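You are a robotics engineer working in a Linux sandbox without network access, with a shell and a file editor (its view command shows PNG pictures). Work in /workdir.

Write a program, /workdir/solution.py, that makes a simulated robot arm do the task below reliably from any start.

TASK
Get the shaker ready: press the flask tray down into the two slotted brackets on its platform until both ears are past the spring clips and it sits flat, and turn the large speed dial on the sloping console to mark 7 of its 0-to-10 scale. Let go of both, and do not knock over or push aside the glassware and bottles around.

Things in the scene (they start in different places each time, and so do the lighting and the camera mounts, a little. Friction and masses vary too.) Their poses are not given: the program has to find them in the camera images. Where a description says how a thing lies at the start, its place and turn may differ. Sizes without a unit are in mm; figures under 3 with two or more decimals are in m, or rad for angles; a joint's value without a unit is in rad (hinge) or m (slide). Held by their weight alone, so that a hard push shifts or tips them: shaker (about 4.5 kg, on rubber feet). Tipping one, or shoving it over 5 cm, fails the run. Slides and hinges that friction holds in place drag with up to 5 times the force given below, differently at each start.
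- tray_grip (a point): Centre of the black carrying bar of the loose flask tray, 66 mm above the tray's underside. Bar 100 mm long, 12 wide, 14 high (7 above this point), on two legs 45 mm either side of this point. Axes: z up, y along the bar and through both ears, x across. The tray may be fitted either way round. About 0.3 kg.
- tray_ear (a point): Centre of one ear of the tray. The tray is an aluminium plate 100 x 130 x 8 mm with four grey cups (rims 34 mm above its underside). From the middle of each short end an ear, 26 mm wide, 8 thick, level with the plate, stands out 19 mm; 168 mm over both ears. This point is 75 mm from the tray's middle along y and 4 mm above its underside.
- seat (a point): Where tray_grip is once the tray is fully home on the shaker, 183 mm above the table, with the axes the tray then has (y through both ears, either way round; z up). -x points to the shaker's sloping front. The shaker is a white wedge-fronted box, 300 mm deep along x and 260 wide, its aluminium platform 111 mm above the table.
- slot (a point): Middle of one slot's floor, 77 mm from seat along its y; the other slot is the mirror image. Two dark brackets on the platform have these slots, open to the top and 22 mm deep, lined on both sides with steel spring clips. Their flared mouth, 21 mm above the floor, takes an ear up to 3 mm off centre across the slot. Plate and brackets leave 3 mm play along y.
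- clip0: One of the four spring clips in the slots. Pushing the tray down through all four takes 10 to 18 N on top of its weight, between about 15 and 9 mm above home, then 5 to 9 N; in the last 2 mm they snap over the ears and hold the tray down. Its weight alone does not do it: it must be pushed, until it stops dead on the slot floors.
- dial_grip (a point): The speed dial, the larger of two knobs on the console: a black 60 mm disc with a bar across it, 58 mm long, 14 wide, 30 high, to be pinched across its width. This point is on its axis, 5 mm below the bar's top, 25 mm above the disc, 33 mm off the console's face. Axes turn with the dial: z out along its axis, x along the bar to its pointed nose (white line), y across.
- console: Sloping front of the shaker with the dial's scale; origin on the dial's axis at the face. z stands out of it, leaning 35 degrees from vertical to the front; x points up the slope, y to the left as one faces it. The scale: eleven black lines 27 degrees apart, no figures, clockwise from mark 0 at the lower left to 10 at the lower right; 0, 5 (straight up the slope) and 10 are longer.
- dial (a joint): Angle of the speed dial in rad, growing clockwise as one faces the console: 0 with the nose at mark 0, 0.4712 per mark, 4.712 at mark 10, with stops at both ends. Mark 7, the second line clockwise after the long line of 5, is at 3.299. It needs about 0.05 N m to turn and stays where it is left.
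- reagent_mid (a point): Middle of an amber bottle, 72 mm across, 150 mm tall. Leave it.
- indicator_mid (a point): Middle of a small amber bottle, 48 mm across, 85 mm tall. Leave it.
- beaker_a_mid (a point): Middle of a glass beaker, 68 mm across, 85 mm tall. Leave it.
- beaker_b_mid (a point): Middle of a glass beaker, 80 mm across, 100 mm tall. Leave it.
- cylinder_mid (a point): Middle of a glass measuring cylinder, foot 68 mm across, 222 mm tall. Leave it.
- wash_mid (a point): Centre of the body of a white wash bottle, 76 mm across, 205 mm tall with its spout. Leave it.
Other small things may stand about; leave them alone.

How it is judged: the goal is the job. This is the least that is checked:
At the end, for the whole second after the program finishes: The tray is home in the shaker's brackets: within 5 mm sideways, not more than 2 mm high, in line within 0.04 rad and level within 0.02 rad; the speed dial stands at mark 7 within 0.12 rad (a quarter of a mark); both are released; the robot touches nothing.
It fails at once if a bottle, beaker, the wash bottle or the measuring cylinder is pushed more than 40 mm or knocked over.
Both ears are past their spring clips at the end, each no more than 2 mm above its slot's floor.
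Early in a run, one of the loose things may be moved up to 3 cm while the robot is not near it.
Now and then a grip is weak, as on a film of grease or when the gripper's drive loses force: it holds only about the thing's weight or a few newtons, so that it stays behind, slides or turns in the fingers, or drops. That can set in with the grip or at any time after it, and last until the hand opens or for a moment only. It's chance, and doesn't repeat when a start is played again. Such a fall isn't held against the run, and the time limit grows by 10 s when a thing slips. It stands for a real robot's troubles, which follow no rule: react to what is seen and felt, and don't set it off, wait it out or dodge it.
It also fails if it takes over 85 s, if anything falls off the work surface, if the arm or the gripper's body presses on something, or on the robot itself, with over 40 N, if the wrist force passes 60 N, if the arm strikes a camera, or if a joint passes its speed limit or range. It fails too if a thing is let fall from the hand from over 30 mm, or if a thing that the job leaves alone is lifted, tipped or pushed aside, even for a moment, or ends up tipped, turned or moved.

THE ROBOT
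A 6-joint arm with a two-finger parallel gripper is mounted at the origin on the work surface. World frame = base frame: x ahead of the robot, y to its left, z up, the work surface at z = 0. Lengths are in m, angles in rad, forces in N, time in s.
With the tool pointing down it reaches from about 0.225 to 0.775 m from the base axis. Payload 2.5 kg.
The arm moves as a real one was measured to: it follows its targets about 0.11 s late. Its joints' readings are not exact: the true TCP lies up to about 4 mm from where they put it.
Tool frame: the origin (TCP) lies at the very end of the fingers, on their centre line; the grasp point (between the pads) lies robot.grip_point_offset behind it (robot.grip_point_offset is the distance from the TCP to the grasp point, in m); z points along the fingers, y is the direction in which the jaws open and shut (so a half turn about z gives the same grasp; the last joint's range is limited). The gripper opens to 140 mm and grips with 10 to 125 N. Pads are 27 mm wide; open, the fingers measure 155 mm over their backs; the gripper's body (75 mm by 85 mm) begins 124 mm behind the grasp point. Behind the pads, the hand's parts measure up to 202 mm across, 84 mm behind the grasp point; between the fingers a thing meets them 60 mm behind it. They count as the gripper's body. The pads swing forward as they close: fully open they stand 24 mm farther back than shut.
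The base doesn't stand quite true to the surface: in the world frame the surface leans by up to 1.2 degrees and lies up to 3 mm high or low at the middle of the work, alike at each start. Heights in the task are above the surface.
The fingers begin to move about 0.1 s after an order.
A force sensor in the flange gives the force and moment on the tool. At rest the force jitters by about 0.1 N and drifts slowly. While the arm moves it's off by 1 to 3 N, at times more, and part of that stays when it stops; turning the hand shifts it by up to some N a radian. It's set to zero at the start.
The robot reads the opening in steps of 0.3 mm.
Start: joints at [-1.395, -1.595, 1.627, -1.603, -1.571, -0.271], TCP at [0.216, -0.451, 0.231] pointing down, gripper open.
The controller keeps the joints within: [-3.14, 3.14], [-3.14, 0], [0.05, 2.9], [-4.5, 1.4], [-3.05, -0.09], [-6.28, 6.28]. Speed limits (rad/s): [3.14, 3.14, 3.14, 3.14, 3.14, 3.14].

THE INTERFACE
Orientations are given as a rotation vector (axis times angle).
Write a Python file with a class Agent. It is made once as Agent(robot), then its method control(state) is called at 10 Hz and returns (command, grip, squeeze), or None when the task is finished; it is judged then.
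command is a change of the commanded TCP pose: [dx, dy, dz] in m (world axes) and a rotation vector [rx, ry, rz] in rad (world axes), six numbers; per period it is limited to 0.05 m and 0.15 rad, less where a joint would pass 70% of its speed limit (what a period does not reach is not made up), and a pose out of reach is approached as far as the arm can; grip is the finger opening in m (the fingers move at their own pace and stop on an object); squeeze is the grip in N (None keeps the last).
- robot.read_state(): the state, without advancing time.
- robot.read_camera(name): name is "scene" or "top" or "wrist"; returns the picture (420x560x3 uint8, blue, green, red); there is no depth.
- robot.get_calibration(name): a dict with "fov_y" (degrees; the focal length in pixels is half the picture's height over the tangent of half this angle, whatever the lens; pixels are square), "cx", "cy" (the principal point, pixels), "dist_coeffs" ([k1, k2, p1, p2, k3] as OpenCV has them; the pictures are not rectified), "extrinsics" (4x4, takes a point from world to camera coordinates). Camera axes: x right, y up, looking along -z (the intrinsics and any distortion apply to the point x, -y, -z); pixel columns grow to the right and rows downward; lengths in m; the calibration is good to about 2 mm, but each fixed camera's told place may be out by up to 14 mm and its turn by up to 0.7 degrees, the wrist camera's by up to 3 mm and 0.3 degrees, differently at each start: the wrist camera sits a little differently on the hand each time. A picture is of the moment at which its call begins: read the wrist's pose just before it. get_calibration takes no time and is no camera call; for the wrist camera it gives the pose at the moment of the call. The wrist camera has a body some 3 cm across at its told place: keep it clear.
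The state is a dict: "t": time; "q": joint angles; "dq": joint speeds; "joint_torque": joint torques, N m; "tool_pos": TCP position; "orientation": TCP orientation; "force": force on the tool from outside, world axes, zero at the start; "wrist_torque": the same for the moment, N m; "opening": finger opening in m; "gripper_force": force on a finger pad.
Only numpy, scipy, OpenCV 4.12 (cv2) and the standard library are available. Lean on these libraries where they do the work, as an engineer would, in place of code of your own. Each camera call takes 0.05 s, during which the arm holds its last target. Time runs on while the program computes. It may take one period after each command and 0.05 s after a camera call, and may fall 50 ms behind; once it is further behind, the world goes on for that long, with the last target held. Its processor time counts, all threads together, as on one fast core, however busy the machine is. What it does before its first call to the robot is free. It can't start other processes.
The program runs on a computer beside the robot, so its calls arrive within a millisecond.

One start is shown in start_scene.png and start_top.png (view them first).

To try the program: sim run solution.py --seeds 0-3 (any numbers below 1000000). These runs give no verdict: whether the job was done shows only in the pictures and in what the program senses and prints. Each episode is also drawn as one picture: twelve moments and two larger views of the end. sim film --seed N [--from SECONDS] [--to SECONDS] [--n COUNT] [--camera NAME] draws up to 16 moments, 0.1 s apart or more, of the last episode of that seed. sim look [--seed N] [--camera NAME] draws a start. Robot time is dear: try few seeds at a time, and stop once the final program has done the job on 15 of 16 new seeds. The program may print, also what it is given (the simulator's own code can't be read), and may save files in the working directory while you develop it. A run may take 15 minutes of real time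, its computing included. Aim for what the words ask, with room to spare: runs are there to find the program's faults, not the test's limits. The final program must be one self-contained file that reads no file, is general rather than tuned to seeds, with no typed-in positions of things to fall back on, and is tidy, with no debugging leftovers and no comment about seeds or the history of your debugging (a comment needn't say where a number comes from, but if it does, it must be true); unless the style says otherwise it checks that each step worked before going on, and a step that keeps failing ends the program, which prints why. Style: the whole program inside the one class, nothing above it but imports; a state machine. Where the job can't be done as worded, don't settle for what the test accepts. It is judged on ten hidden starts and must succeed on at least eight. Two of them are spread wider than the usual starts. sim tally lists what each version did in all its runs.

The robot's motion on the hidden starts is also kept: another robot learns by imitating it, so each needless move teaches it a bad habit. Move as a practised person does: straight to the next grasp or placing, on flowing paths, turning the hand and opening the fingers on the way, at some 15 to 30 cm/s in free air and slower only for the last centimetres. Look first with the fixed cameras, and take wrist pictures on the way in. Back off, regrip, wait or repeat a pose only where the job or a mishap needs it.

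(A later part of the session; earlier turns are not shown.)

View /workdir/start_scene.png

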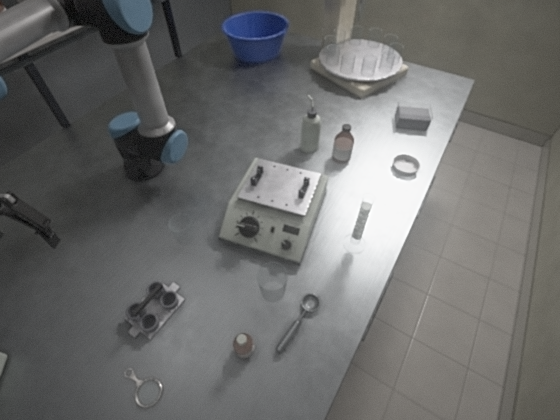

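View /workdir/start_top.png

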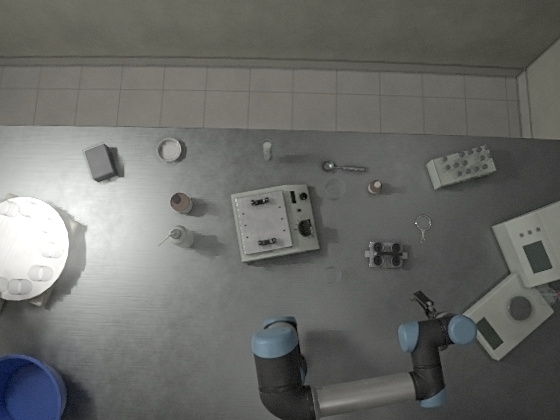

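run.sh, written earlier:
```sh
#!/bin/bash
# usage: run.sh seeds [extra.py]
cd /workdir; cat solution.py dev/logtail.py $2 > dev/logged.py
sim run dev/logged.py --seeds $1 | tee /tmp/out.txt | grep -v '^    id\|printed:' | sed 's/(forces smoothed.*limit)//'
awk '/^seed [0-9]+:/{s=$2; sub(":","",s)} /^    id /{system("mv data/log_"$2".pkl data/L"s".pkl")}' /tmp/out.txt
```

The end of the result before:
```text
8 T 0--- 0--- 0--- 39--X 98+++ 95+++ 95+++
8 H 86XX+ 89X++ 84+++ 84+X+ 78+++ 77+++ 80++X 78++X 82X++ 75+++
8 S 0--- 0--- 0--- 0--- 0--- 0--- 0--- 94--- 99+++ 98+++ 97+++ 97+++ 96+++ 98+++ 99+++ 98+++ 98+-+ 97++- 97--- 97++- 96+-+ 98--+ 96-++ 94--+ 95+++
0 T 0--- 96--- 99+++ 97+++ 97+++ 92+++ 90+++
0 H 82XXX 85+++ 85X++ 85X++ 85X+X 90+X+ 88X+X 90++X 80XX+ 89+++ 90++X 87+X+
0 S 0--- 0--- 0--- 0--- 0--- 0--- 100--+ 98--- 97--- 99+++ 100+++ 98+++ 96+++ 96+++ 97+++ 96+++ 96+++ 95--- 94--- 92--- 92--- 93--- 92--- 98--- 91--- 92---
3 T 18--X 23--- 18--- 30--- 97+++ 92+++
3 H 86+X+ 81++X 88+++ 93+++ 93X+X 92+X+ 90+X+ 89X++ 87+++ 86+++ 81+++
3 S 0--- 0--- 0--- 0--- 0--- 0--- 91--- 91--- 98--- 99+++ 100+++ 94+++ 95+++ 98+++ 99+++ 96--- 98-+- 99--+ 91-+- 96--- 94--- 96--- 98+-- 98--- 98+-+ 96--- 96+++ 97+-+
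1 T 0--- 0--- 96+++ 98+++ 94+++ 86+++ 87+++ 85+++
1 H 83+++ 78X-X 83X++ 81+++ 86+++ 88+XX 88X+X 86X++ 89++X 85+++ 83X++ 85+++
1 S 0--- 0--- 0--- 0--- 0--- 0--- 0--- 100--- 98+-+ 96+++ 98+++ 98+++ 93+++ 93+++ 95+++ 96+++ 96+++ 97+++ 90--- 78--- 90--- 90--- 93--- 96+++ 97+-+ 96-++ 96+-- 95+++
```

```bash
cd /workdir; cat > /tmp/e.py <<'E'
from edit import *
rep('''        Returns the pose and the share of the dark outlines that lie on an edge."""''','''        Returns the pose, its support (the share of the dark outlines that lie on an edge,
        less if little of them is in view) and its closeness, for ranking rival fits."""''')
rep('''                return guess, 0.0
''','''                return SimpleNamespace(pose=guess, support=0.0, closeness=0.0)
''')
between('        on_edge = seen &','    def _locate(self','''        gap = np.where(seen, np.abs(gaps(change)), np.inf)
        return SimpleNamespace(pose=posed(change), support=np.sum(gap[dark] < 1.2) / max(dark.sum(), 80),
                               closeness=np.mean(1 / (1 + (gap / 0.6) ** 2)))

    def _best_fit(self, picture, guesses, spread):
        """The closest fit of the tray from several rough guesses, of which the best are refined."""
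        for kept in (3, 2, 1):
            fits = sorted((self._fit(picture, self.tray_model, guess, spread) for guess in guesses),
                          key=lambda fit: -fit.closeness * fit.support)
            guesses = [fit.pose for fit in fits[:kept]]
        return fits[0]

''')
between('        for score, pose in self._search(picture, model, guesses, reach, 0.005)','            if any(','''        for pose in self._search(picture, model, guesses, reach, 0.005):
            if len(tried) == 3:
                break
''')
between('            pose = self._search(picture, model, turns, 0.015','        return None\n\n    def _turned','''            fit = self._fit(picture, model, self._search(picture, model, turns, 0.015, 0.003)[0], spread)
            if fit.support > self.SUPPORT:
                return fit.pose
''')
between('        fitted, support = self._fit','        turns = [self._turned(pose, angle) for angle in np.radians((-10','''        fit = self._fit(picture, model, pose, spread)
        if fit.support > self.SUPPORT:
            return fit.pose
        middle = self._project(picture.view, pose[None, None, :3, 3])
        if not self._sample(picture.clear, middle, cv2.INTER_NEAREST).all():
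            return None
''')
rep('Returns (score, pose) for each, the best first.','Returns each at its best place, the best match first.')
between('            score = 1 - error','    @staticmethod\n    def _shades','''            found.append((error / (np.sum(template ** 2) + 1),
                          self._pose((*(np.array(at) - span) * cell, 0)) @ guess))
        return [pose for _, pose in sorted(found, key=lambda entry: entry[0])]

''')
rep('SUPPORT = 0.6 ','SUPPORT = 0.7 ')
rep('if best[1] > 0.8:','if best.support > 0.85:')
between('                for _, pose in self._search(picture, self.tray_model','    def _true_wrist','''                matches = self._search(picture, self.tray_model, guesses, 0.22, 0.006)
                fit = self._best_fit(picture, matches[:8], self.FALLEN)
                if fit.support > best.support and 0.05 < fit.pose[2, 3] < 0.22 and fit.pose[2, 2] > 0.65:
                    best = fit
        return best.pose if best.support > self.SUPPORT else None

''')
between('        hand, support = self._fit','    def _see_tray','''        fit = self._fit(picture, self._model_hand(self.now["opening"]), picture.hand,
                        self.MOUNTED, (10, 5, 2.5))
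        if fit.support > self.SUPPORT / 2:
            self.mount = np.linalg.inv(picture.hand) @ fit.pose @ self._pose(self.PAD_BIAS)

''')
between('        tray, support = self._fit(picture, self.tray_model, self.tray, self.HELD)','    def _see_carried','''        fit = self._fit(picture, self.tray_model, self.tray, self.HELD)
        if fit.support < self.SUPPORT or np.linalg.norm((fit.pose - self.tray)[:3, 3]) > 0.0015:
            guesses = [self.tray @ self._pose((0, 0, slide), (swing, 0, 0))
                       for slide, swing in product((-0.014, 0, 0.014), (-0.2, 0, 0.2))]
            slid = self._best_fit(picture, guesses, self.SLID)
            if slid.closeness > fit.closeness + 0.04:
                fit = slid
        if fit.support > self.SUPPORT - 0.1:
            self.tray, self.seen["tray"] = fit.pose, self.now["t"]
            self.held = np.linalg.inv(picture.hand) @ fit.pose

''')
save()
E
PYTHONPATH=dev python3 /tmp/e.py
sed -i "s/T1,s=A._fit(p,m,T,A.RESTING);/f=A._fit(p,m,T,A.RESTING);T1,s=f.pose,f.support;/; s/A.HELD)\[1\]/A.HELD).support/; s/'+' if e<.003 else 'X'/'+' if e<.003 else '(%d)'%(e*1e3)/" dev/t3.py
export OMP_NUM_THREADS=1 OPENBLAS_NUM_THREADS=1; for s in 0 1 3 8; do python3 dev/t3.py $s & done; wait
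cat > dev/t1.py <<'E'
from off import *
for i in range(12):
    d=load(i);A=agent();o=[]
    for n in('top','scene'):
      p=pic(A,n,*d[n],d['state'])
      for m,z,N in((A.shaker_model,.183,360),(A.tray_model,.066,180)):
        T=A._survey(p,m,z,N);o.append(None if T is None else (*vec(T)[[0,1,5]].astype(int).tolist(),round(float(A._fit(p,m,T,A.UPRIGHT).support),2)))
    p=pic(A,'wrist',*d['wrist'],d['state']);p.clear[:]=1
    f=A._fit(p,A._model_hand(.14),p.hand,A.MOUNTED,(10,5,2.5));print(i,o,'hand',f.support,len(A._edges(p,A._model_hand(.14),f.pose)[0]),(A._offset(p.hand,f.pose)[0]*1e3).round(1))
E
python3 dev/t1.py
```

```text
8 T 0--- 0--- 0--- 35--X 98+++ 95++- 95+-+
8 H 81+++ 83+++ 78+++ 78+++ 73+++ 71+++ 75+++ 73++- 77+++ 71+++
8 S 0--- 0--- 0--- 0--- 0--- 0--- 0--- 92--- 99--- 98--- 97--- 97--- 96+-- 98-+- 99++- 98+-+ 98--+ 97-+- 97--- 97--- 96--- 98--- 96--- 94--- 95---
3 T 18--X 23--- 10--- 26--- 97+++ 92+--
3 H 82+++ 76+++ 82+++ 87+++ 87+++ 86+++ 85+++ 83+++ 81+++ 81+++ 76+++
3 S 0--- 0--- 0--- 0--- 0--- 0--- 40--- 51--- 80--- 99+-+ 100--- 94--- 95--- 98--- 99--- 96--- 98--- 99--- 91-+- 96--- 94--- 96--- 98--- 98--- 98--- 96--- 96--+ 97--+
1 T 0--- 0--- 96+++ 98+++ 94+++ 86+++ 87+++ 85++-
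1 H 77+++ 72(3)(3)(3) 77+++ 76+++ 81+++ 82+++ 82+++ 81+++ 83+++ 78+++ 77+++ 80+++
1 S 0--- 0--- 0--- 0--- 0--- 0--- 0--- 42--- 62--- 96--- 98--- 98--- 93--- 93--- 95--- 96-++ 96++- 97--- 90--- 78--- 90--- 90--- 93--- 96--- 97--- 96--- 96--- 95-+-
0 T 0--- 96--- 99+++ 97+++ 97-++ 92+++ 90+++
0 H 77+++ 78+++ 80+++ 80+++ 80+++ 85+++ 82+++ 83+++ 75+++ 83+++ 85++(3) 81+++
0 S 0--- 0--- 0--- 0--- 0--- 0--- 61--- 75--- 87--- 99++- 100--- 98--- 96--- 96+-- 97--- 96-+- 96--- 95--- 94--- 92--- 92--- 93--- 92--- 98--- 91--- 92---
0 [(575, 133, 80, 0.9), (541, -284, 27, 0.93), (559, 139, 79, 0.73), (526, -284, 27, 0.99)] hand 0.625 69 [-3.7  1.2 -2.6]
1 [(580, 260, 118, 0.92), (594, -235, 11, 0.92), None, (615, -263, 11, 0.82)] hand 0.625 68 [-3.3 -1.5 -2. ]
2 [(589, 139, 83, 0.97), (596, -260, 78, 0.91), (569, 144, 83, 0.99), (578, -254, 78, 0.94)] hand 0.625 66 [-4.2  1.1 -1. ]
3 [(549, 230, 103, 0.92), (457, -250, 166, 1.0), (549, 238, 103, 0.9), (460, -237, 166, 0.97)] hand 0.625 68 [-2.1  0.5 -3.1]
4 [(619, 142, 82, 0.94), (435, -235, 34, 0.93), (619, 146, 83, 0.93), (436, -238, 34, 0.91)] hand 0.5625 65 [-1.6  0.6  0.4]
5 [(478, 182, 90, 0.92), (561, -332, 163, 0.98), (475, 176, 91, 0.93), (567, -339, 164, 0.88)] hand 0.6375 67 [ 0.3  1.2 -0.4]
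6 [(465, 252, 95, 0.93), (497, -215, 133, 0.88), None, (501, -204, 132, 0.81)] hand 0.675 68 [-2.3  1.2 -3.6]
7 [(598, 135, 89, 0.97), (576, -275, 168, 0.99), (591, 143, 88, 0.78), (562, -268, 167, 0.95)] hand 0.65 68 [-2.2 -0.1 -2.6]
8 [(628, 139, 111, 0.94), (412, -217, 143, 0.95), None, (431, -217, 143, 0.95)] hand 0.6 69 [-3.2 -0.2 -2.2]
9 [(445, 279, 110, 0.95), (556, -246, 155, 0.97), None, (536, -245, 156, 1.0)] hand 0.6375 68 [-1.8  1.8 -2.1]
10 [(568, 141, 85, 0.89), (570, -222, 34, 0.98), (576, 147, 85, 0.85), (579, -219, 34, 0.97)] hand 0.6125 65 [-3.8 -1.4 -0.4]
11 [(497, 290, 81, 0.92), (444, -425, 55, 0.93), (505, 279, 81, 0.93), (453, -433, 55, 0.83)] hand 0.625 66 [-4.3  1.7 -0.4]
```

```bash
cd /workdir; cat > /tmp/e.py <<'E'
from edit import *
between('        middle = self._project(picture.view, pose[None','        turns = [self._turned(pose, angle) for angle in np.radians((-10','''        middle = self._project(picture.view, pose[:3, 3])[::-1]
        if np.any(middle < 0) or np.any(middle > picture.grey.shape):
            return None
''')
rep('max(dark.sum(), 80)','max(dark.sum(), 70)')
save()
E
PYTHONPATH=dev python3 /tmp/e.py; export OMP_NUM_THREADS=1 OPENBLAS_NUM_THREADS=1; for s in 0 1 3 8; do python3 dev/t3.py $s | grep ' S ' & done; wait
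cat > dev/sum.py <<'E'
from off import *
import sys
A=agent();F=lambda v,k=1:' '.join(f'{x:.{k}f}' for x in v);ims=[]
for n in sys.argv[1:]:
    L,P=log(n);N=[l['name'] for l in L];o=[n]
    pr=[l for l in L if 'press' in l['name']]
    if pr:
        f=np.array([l['st']['force']-pr[0]['st']['force'] for l in pr]);h=np.array([A._offset(l['seat'],A._pose(l['st']['tool_pos'],l['st']['orientation'])@l['held'])[0][2] for l in pr])
        o+=['press %.1fs clipF %.0f side %.0f endh %.1f'%(len(pr)*.11,f[h>.005,2].max(),np.linalg.norm(f[h>.005,:2],axis=1).max(),h[-1]*1e3)]
    if '_reach_dial' in N:
        i=N.index('_reach_dial');l=L[i];T=l['tray'] if l['tray'][:3,1]@l['seat'][:3,1]>0 else l['tray']@A._spin(np.pi)
        o+=['home',F(np.r_[A._offset(l['seat'],T)]*1e3),'seen' if min(l['seen'].values())>=l['st']['t'] else 'UNSEEN']
        ims.append([p for p in P if p[4]==i][0][1][50:290,120:400])
        tu=[l for l in L if 'turn' in l['name']]
        if tu:o+=['dial %.2f -> %.3f defl %.1f'%(L[N.index('_turn_dial')]['dial']/.4712,(L[-1]['dial'] or 0)-3.2984,np.linalg.norm(tu[-1]['target'][:3,3]-tu[-1]['st']['tool_pos'])*1e3)]
        ims.append(cv2.putText(cv2.convertScaleAbs(P[-1][1][60:300,120:400],alpha=1.4),n,(5,20),0,.7,(0,255,0),2))
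    q=[l['st']['q'][5] for l in L];print(*o,'q6 %.1f..%.1f'%(min(q),max(q)),'cpu %.2f'%max(l['cpu'] for l in L[1:]))
if ims:cv2.imwrite('pics/a.png',grid(ims,6))
E
dev/run.sh 4-7; python3 dev/sum.py 4 5 6 7
```

View /workdir/pics/a.png

```text
8 S 0--- 0--- 0--- 0--- 0--- 0--- 0--- 94--- 99+++ 98+++ 97+++ 97+++ 96+++ 98-++ 99+++ 98+++ 98+-+ 97-+- 97--- 97++- 96--- 98--- 96--- 94--+ 95+++
0 S 0--- 0--- 0--- 0--- 0--- 0--- 70--- 85--- 97--- 99+++ 100+++ 98+++ 96+++ 96+++ 97+++ 96+++ 96+++ 95--- 94--- 92--- 92--- 93--- 92--- 98--- 91--- 92---
3 S 0--- 0--- 0--- 0--- 0--- 0--- 45--- 58--- 91--- 99+++ 100+++ 94+++ 95+++ 98+++ 99+++ 96--- 98-+- 99-++ 91-+- 96--- 94--- 96--- 98+-- 98--- 98--- 96--- 96--+ 97+-+
1 S 0--- 0--- 0--- 0--- 0--- 0--- 0--- 48--- 71+-+ 96+++ 98+++ 98+++ 93+++ 93+++ 95+++ 96+++ 96+++ 97-++ 90--- 78--- 90--- 90--- 93--- 96--- 97--- 96--- 96--- 95+++
seed 4: ran (17.15 s, 0.3 s of it while the program computed)
  peaks : {'wrist_N': 30.18, 'joint_speed': 0.44}
    Done: the tray is home and the dial reads 6.97.
seed 5: ran (18.3 s, 0.4 s of it while the program computed)
  peaks : {'wrist_N': 32.67, 'joint_speed': 0.47}
    Done: the tray is home and the dial reads 6.96.
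seed 6: ran (16.7 s, 0.3 s of it while the program computed)
  peaks : {'wrist_N': 36.43, 'joint_speed': 0.44}
    Done: the tray is home and the dial reads 6.99.
seed 7: ran (17.66 s, 0.31 s of it while the program computed)
  peaks : {'wrist_N': 33.32, 'joint_speed': 0.44}
    Done: the tray is home and the dial reads 6.95.
seed 4 drawn, picture: /workdir/pics/film_22_4.png
seed 5 drawn, picture: /workdir/pics/film_22_5.png
seed 6 drawn, picture: /workdir/pics/film_22_6.png
seed 7 drawn, picture: /workdir/pics/film_22_7.png
4 run
4 press 2.5s clipF 7 side 1 endh 0.7 home 0.0 -0.1 1.0 -11.2 -8.5 1.5 seen dial 2.22 -> -0.015 defl 0.4 q6 -0.3..5.1 cpu 0.08
5 press 2.5s clipF 9 side 2 endh -0.8 home -0.3 -0.6 0.6 -5.4 -5.4 -1.1 seen dial 0.49 -> -0.017 defl 0.4 q6 -0.3..4.9 cpu 0.12
6 press 2.4s clipF 7 side 2 endh 0.3 home -0.3 -0.8 1.0 -7.5 -7.4 -0.2 seen dial 3.37 -> -0.004 defl 0.3 q6 -0.3..5.0 cpu 0.05
7 press 2.8s clipF 8 side 1 endh -0.6 home 0.1 -0.6 0.6 -6.6 -6.8 2.0 seen dial 1.26 -> -0.022 defl 0.5 q6 -0.3..5.0 cpu 0.09
```

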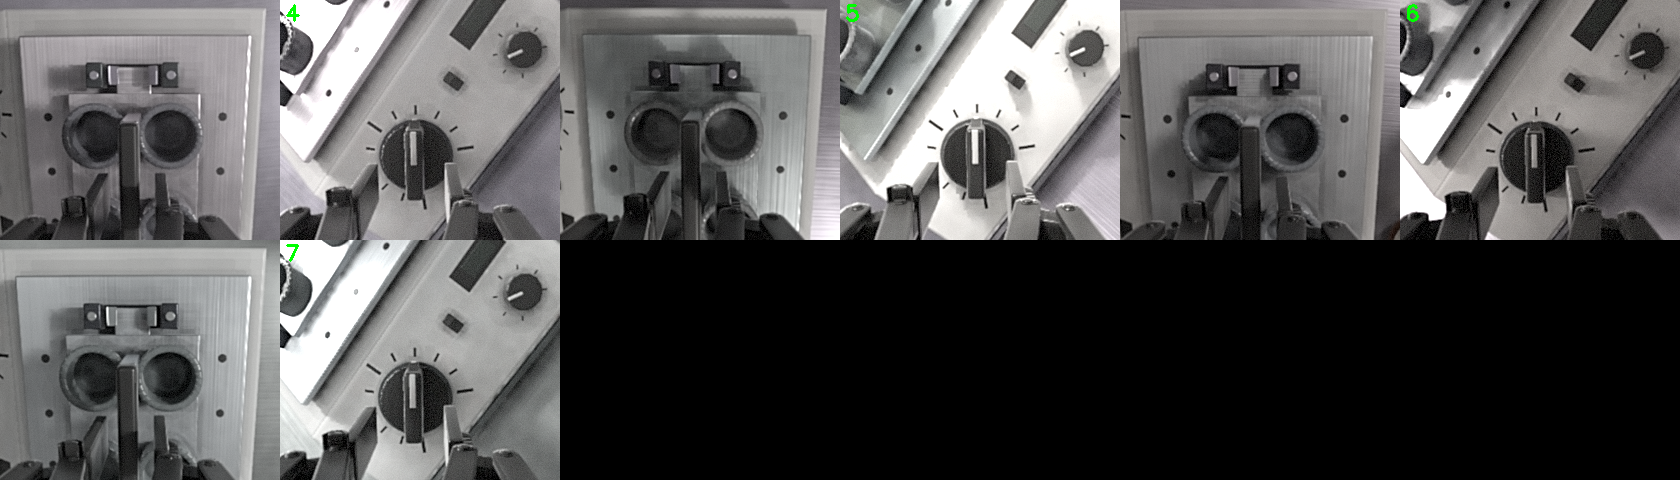

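```bash
cd /workdir; cat > /tmp/e.py <<'E'
from edit import *
between('        size = max(np.linalg.norm(corners','        def plan(radius)','''        corners = np.vstack([corners for corners, _ in model])
        half, span = int(np.linalg.norm(corners, axis=1).max() / cell), int(reach / cell)
        x, y, _ = guesses[0][:3, 3]
        z = self._apply(guesses[0], corners)[:, 2].mean()

''')
rep('shift[2] > 0.002 ','shift[2] > 0.0025 ')
save()
E
PYTHONPATH=dev python3 /tmp/e.py; export OMP_NUM_THREADS=1 OPENBLAS_NUM_THREADS=1; for s in 4 5 6 7; do python3 dev/t3.py $s & done; wait; python3 dev/t1.py | cut -c1-110
cat > dev/drop.sh <<'E'
#!/bin/bash
# usage: drop.sh seed distance_to_seat
cat > /tmp/inj.py <<X
N=[0]
def inject(s,st,out):
    if N[0]<3 and (N[0] or (s.state.__name__=='_carry_tray' and st['tool_pos'][2]>.15 and np.linalg.norm(st['tool_pos'][:2]-s.seat[:2,3])<$2)):
        N[0]+=1; return out[0],.02,out[2]
    return out
X
/workdir/dev/run.sh $1 /tmp/inj.py
E
chmod +x dev/drop.sh; dev/drop.sh 9 0.36; dev/drop.sh 10 0.19; dev/drop.sh 11 0.08
```

```text
6 T 60--- 0--- 48--- 92+++ 85+++ 85+++
6 H 82+++ 81+++ 88+++ 85+++ 81+++ 89+++ 90+++ 88+++ 89+++ 90+++ 86+++ 88+++
6 S 42--- 100+-- 95+++ 95-+- 78--- 100+++ 98+++ 97+++ 96+++ 97+++ 94+++ 97+++ 93+++ 96+++ 98+++ 99+++ 98+++ 97+++ 96+-+ 96-++
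7 T 0--- 28--- 80--- 96--- 99+++ 96+++
7 H 89+++ 93+++ 90+++ 83+++ 75+++ 85+++ 90+++ 92+++ 92+++ 91+++ 91+++ 91+++ 90+++
7 S 0--- 0--- 0--- 64--- 60--- 100--- 99+++ 99+++ 97+++ 98+++ 96+++ 95+++ 98+++ 98+++ 99+++ 98+++ 98+++ 99+++ 97+++ 95+-- 97+-+
5 T 58--- 96+++ 97--- 98--- 94+++ 88+-+
5 H 90+++ 89+++ 90+++ 89+++ 93+++ 90+++ 90+++ 91+++ 91+++ 93+++ 90+++ 93+++ 89+++ 89+++
5 S 0--- 0--- 84--+ 98+++ 98+-+ 97--- 99+++ 100+++ 100+++ 100+++ 100+++ 100+++ 98+++ 99+++ 96+++ 100+++ 98+++ 97-+- 99+++ 97+++ 96++- 94+++
4 T 94+++ 96+++ 94+-- 95+++ 90+++
4 H 84+++ 85+++ 77+++ 80+++ 85+++ 80+++ 77+++ 89+++ 87+++ 86+++ 83+++ 86+++ 87+++ 86+++
4 S 0--- 71--- 50--- 0--- 55--- 96--- 97++- 99+++ 99+++ 98+++ 98+++ 96+++ 96+++ 96+++ 97+++ 96+++ 97+++ 99+++ 98+++ 97+++ 94-++ 96+-+
0 [(575, 133, 80, 0.9), (541, -284, 27, 0.93), (559, 139, 79, 0.74), (526, -284, 27, 0.99)] hand 0.71428571428
1 [(580, 260, 118, 0.92), (594, -235, 11, 0.93), (597, 232, 118, 0.72), (615, -263, 11, 0.81)] hand 0.71428571
2 [(589, 139, 83, 0.97), (596, -260, 78, 0.91), (569, 144, 83, 0.99), (578, -254, 78, 0.93)] hand 0.7142857142
3 [(549, 230, 103, 0.92), (457, -250, 166, 1.0), (549, 238, 103, 0.9), (460, -237, 166, 0.97)] hand 0.71428571
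4 [(619, 142, 82, 0.94), (435, -234, 34, 0.93), (619, 146, 83, 0.92), (436, -238, 34, 0.9)] hand 0.64285714285
5 [(478, 182, 90, 0.93), (561, -332, 163, 0.97), (475, 176, 91, 0.93), (567, -339, 164, 0.89)] hand 0.72857142
6 [(465, 252, 95, 0.93), (497, -215, 133, 0.87), None, (501, -204, 132, 0.8)] hand 0.7714285714285715 68 [-2.3
7 [(598, 135, 89, 0.97), (576, -275, 168, 0.99), (591, 143, 88, 0.79), (562, -268, 167, 0.95)] hand 0.74285714
8 [(628, 139, 111, 0.94), (412, -217, 143, 0.94), None, (430, -217, 143, 0.95)] hand 0.6857142857142857 69 [-3
9 [(445, 279, 110, 0.94), (556, -246, 155, 0.98), (417, 284, 111, 0.83), (536, -245, 156, 0.99)] hand 0.728571
10 [(568, 141, 85, 0.89), (570, -222, 34, 0.98), (576, 147, 85, 0.85), (579, -219, 34, 0.97)] hand 0.7 65 [-3.
11 [(497, 290, 81, 0.92), (444, -425, 55, 0.91), (505, 279, 81, 0.93), (453, -433, 55, 0.83)] hand 0.714285714
seed 9: ran (21.38 s, 0.73 s of it while the program computed)
  peaks : {'wrist_N': 31.72, 'joint_speed': 0.44}
    5.8 s: the tray slipped out of the fingers; trying again.
    Done: the tray is home and the dial reads 6.97.
seed 9 drawn, picture: /workdir/pics/film_23_9.png
1 run
seed 10: ran (35.13 s, 25.03 s of it while the program computed)
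  peaks : {'wrist_N': 5.32, 'joint_speed': 0.44}
    6.2 s: the tray slipped out of the fingers; trying again.
    14.1 s: no camera shows the tray lying with its bar up; trying again.
    14.3 s: no camera shows the tray lying with its bar up; trying again.
    21.1 s: no camera shows the tray lying with its bar up; trying again.
    Giving up: no camera shows the tray lying with its bar up, 4 times.
seed 10 drawn, picture: /workdir/pics/film_24_10.png
1 run
seed 11: ran (22.74 s, 1.09 s of it while the program computed)
  peaks : {'wrist_N': 31.75, 'joint_speed': 0.44}
    8.1 s: the tray slipped out of the fingers; trying again.
    Done: the tray is home and the dial reads 6.93.
seed 11 drawn, picture: /workdir/pics/film_25_11.png
1 run
```

View /workdir/pics/film_24_10.png

View /workdir/pics/film_25_11.png

```bash
cd /workdir; python3 dev/show.py 11 7 16 p; python3 dev/show.py 10 5 36 p; python3 dev/sum.py 9 11
```

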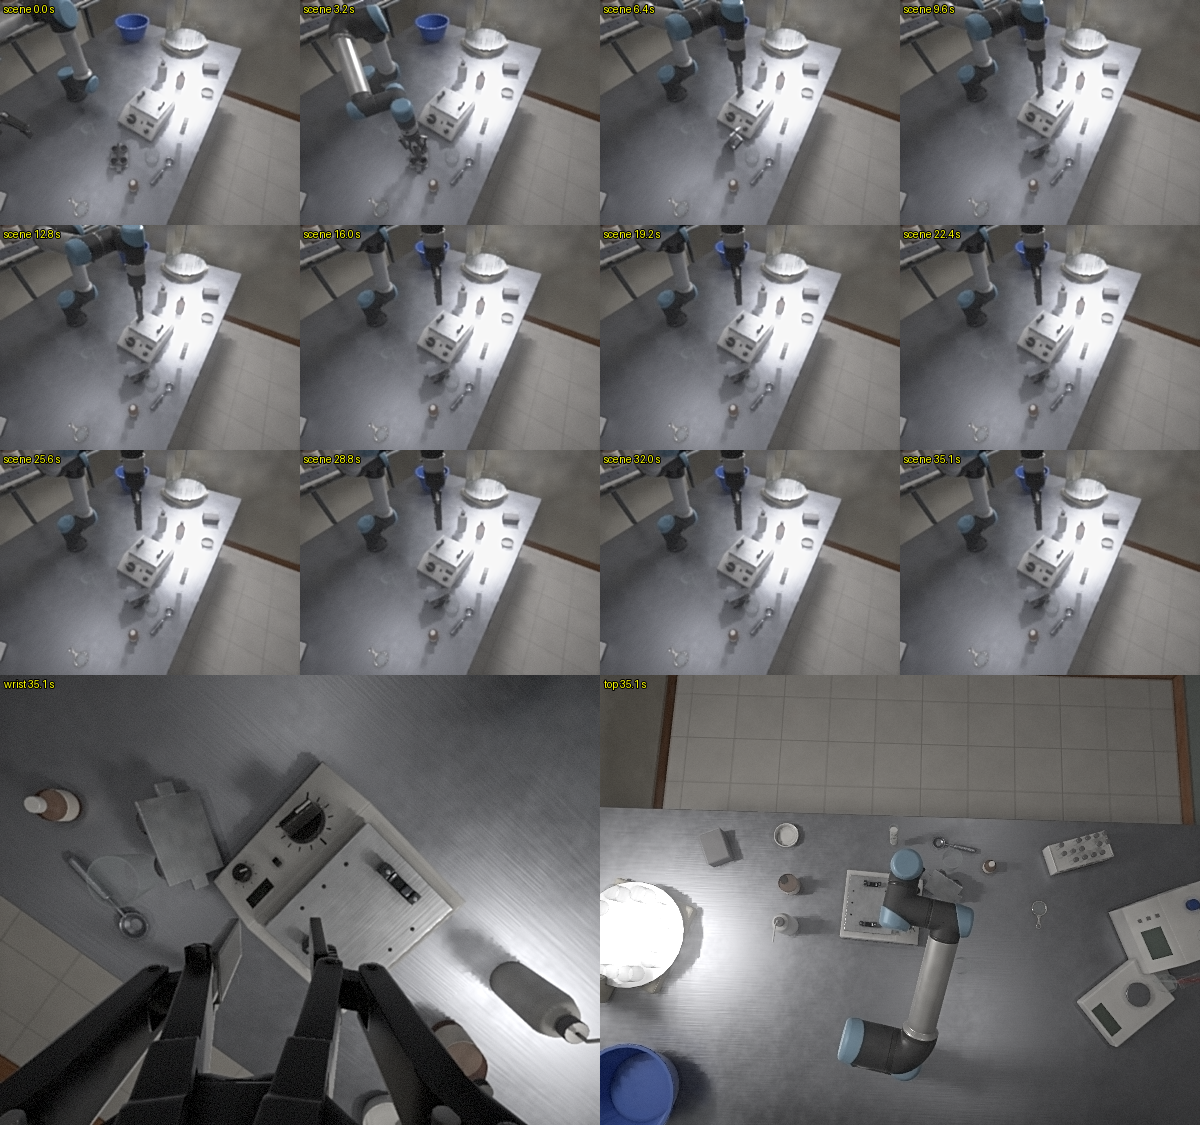

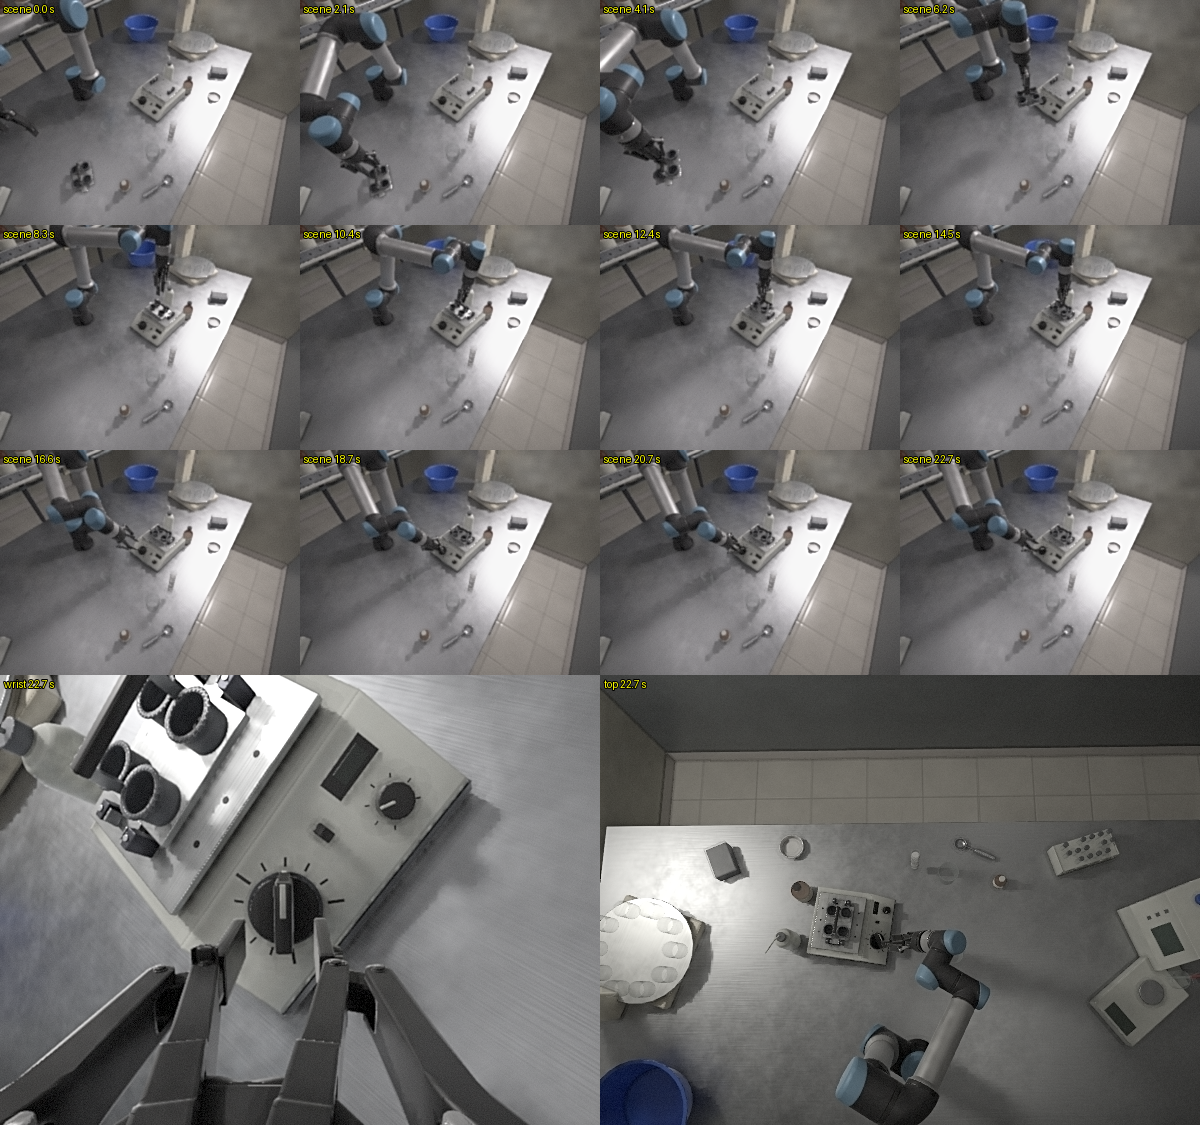

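```text
7.29 carry_tray cpu 0.10 z 280 T 0.7 0.1 -22.1 15.0 -1.3 -90.1 
7.70 carry_tray cpu 0.07 z 271 T 0.9 0.2 -22.5 14.6 -1.8 -90.1 
8.65 reach_tray cpu 0.47 z 258 T 512.2 275.6 194.5 239.3 -46.5 84.7 
9.38 reach_tray cpu 0.01 z 262 T 512.8 275.3 193.8 237.9 -46.2 84.8 
9.73 reach_tray cpu 0.02 z 269 T 513.1 275.2 191.1 232.2 -43.0 84.8 
10.08 reach_tray cpu 0.01 z 220 T 512.5 275.6 190.4 227.1 -39.0 84.8 
11.13 carry_tray cpu 0.06 z 180 T -0.3 0.1 -19.8 0.2 -0.1 89.9 
11.48 carry_tray cpu 0.09 z 227 T -0.4 -0.1 -19.3 0.9 -0.1 90.0 S 517.3 292.3 182.8 7.2 2.8 81.4 D 0.305
11.89 carry_tray cpu 0.03 z 229 T -0.4 -0.0 -19.6 1.5 -0.0 89.9 S 518.0 291.6 181.5 13.0 -2.0 81.6 D 0.290
12.24 press_tray cpu 0.02 z 198 T -0.4 -0.0 -19.1 2.3 -0.0 89.9 S 517.8 291.3 181.4 18.5 -2.7 81.7 D 0.333
12.59 press_tray cpu 0.01 z 188 T -0.4 0.0 -19.1 3.2 -0.1 89.9 D 0.333
13.04 press_tray cpu 0.02 z 180 T -0.4 0.0 -18.8 4.0 -0.1 89.9 D 0.333
13.49 press_tray cpu 0.01 z 174 T -0.1 0.1 -19.9 4.3 -0.1 89.8 D 0.333
13.94 press_tray cpu 0.01 z 168 T -0.2 0.0 -20.1 4.9 -0.1 89.9 D 0.333
14.39 press_tray cpu 0.01 z 162 T 0.0 0.1 -20.1 5.3 -0.3 89.9 D 0.333
15.04 reach_dial cpu 0.03 z 159 T 517.5 291.6 182.3 14.1 -6.2 81.8 S 517.6 291.3 181.6 17.0 -1.8 81.7 D 0.327
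15.49 reach_dial cpu 0.02 z 196 S 517.2 290.0 183.6 19.2 -6.0 81.9 D 0.365
15.94 reach_dial cpu 0.02 z 211 S 516.3 289.2 182.6 19.3 -6.9 81.9 D 0.420
5.12 carry_tray cpu 0.01 z 280 T 0.5 -0.3 -19.3 1.2 -1.2 -90.1 
5.67 carry_tray cpu 0.08 z 291 T 0.6 -0.3 -19.7 1.4 -1.0 -90.0 
6.82 find_tray cpu 5.83 z 289 
14.35 find_tray cpu 5.80 z 389 
21.07 find_tray cpu 5.58 z 389 
27.48 nd cpu 5.50 z 389 
9 press 2.3s clipF 9 side 1 endh 0.9 home -0.2 -0.3 1.4 -3.6 -1.4 -3.8 seen dial 2.54 -> -0.012 defl 0.5 q6 -0.3..4.8 cpu 0.46
11 press 2.5s clipF 9 side 1 endh 0.3 home 0.2 0.1 0.7 -2.3 -4.7 1.2 seen dial 0.79 -> -0.035 defl 0.3 q6 -0.4..5.3 cpu 0.47
```

```bash
cd /workdir; cat > dev/t4.py <<'E'
import off,sys
from off import *
src=open('solution.py').read();v=sys.argv[1]
i=src.index('            error, _, at, _ = cv2.minMaxLoc');j=src.index('        return [pose for _, pose in sorted(found')
if v!='old':
    src=src[:i]+f'''            area = footprint.sum() + 1
            template = (template - np.sum(template * footprint) / area) * footprint
            match, total, power = (cv2.matchTemplate(image, kernel, cv2.TM_CCORR) for image, kernel in
                                   ((darkness, template), (darkness, footprint), (darkness ** 2, footprint)))
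            energy = np.sum(template ** 2) + 1
            scores = match / np.sqrt(energy * (power - total ** 2 / area + {v} * energy))
            _, score, _, at = cv2.minMaxLoc(scores)
            found.append((-score, self._pose((*(np.array(at) - span) * cell, 0)) @ guess))
'''+src[j:]
ns={};exec(src,ns);open(f'/tmp/sol_{v}.py','w').write(src);A=ns['Agent'](Fake());rng=np.random.default_rng(0);o={'T':'','S':'','top':'','scene':''}
for n in(1,3,4,5,6,7,8,9,11):
    L,P=log(n)
    for q in P[2:]:
        l=L[q[4]]
        if q[0]!='wrist':continue
        A.mount=l['mount'];p=pic(A,*q[:4])
        if 'reach_tray' in l['name']:k,m,T='T',A.tray_model,[x for x in L[q[4]:] if 'grip' in x['name']][0]['tray']
        elif 'carry' in l['name']:k,m,T='S',A.shaker_model,L[-1]['seat'];p=A._without(p,A.tray_model,l['tray'])
        else:continue
        f=A._fit(p,m,T,A.RESTING)
        if f.support<.8:continue
        for _ in range(4):
            F=A._track(p,m,A._turned(A._pose((*rng.uniform(-.04,.04,2),0))@T,rng.normal()*.03),A.RESTING)
            o[k]+='-' if F is None else '+' if np.linalg.norm((F-f.pose)[:3,3])<.006 else 'X'
for i in range(12):
    d=load(i)
    for n in('top','scene'):
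      p=pic(A,n,*d[n],d['state'])
      for m,z,N in((A.shaker_model,.183,360),(A.tray_model,.066,180)):o[n]+='-' if A._survey(p,m,z,N) is None else '+'
print(v,{k:[s.count(c) for c in '+-X'] for k,s in o.items()})
E
export OMP_NUM_THREADS=1 OPENBLAS_NUM_THREADS=1; for v in old 0.02 0.1 0.4; do python3 dev/t4.py $v & done; wait
```

```text
0.02 {'T': [144, 24, 0], 'S': [82, 50, 0], 'top': [24, 0, 0], 'scene': [22, 2, 0]}
0.4 {'T': [145, 23, 0], 'S': [81, 51, 0], 'top': [24, 0, 0], 'scene': [22, 2, 0]}
0.1 {'T': [144, 24, 0], 'S': [82, 50, 0], 'top': [24, 0, 0], 'scene': [22, 2, 0]}
old {'T': [139, 29, 0], 'S': [74, 58, 0], 'top': [24, 0, 0], 'scene': [22, 2, 0]}
```

```bash
cd /workdir; python3 - <<'E'
s=open('dev/t4.py').read()
s=s.replace("for n in(1,3,","IM={'T':[],'S':[]}\nfor n in(1,3,")
s=s[:s.index("for i in range(12)")]+"""        if o[k][-4:].count('-')>=3:IM[k].append(cv2.resize(draw(A,p,[(m,f.pose)],k=1),None,fx=.6,fy=.6,interpolation=3))
cv2.imwrite('pics/a.png',grid(IM['T']+IM['S'],5))
"""
open('dev/t5.py','w').write(s)
E
python3 dev/t5.py 0.1
```

View /workdir/pics/a.png

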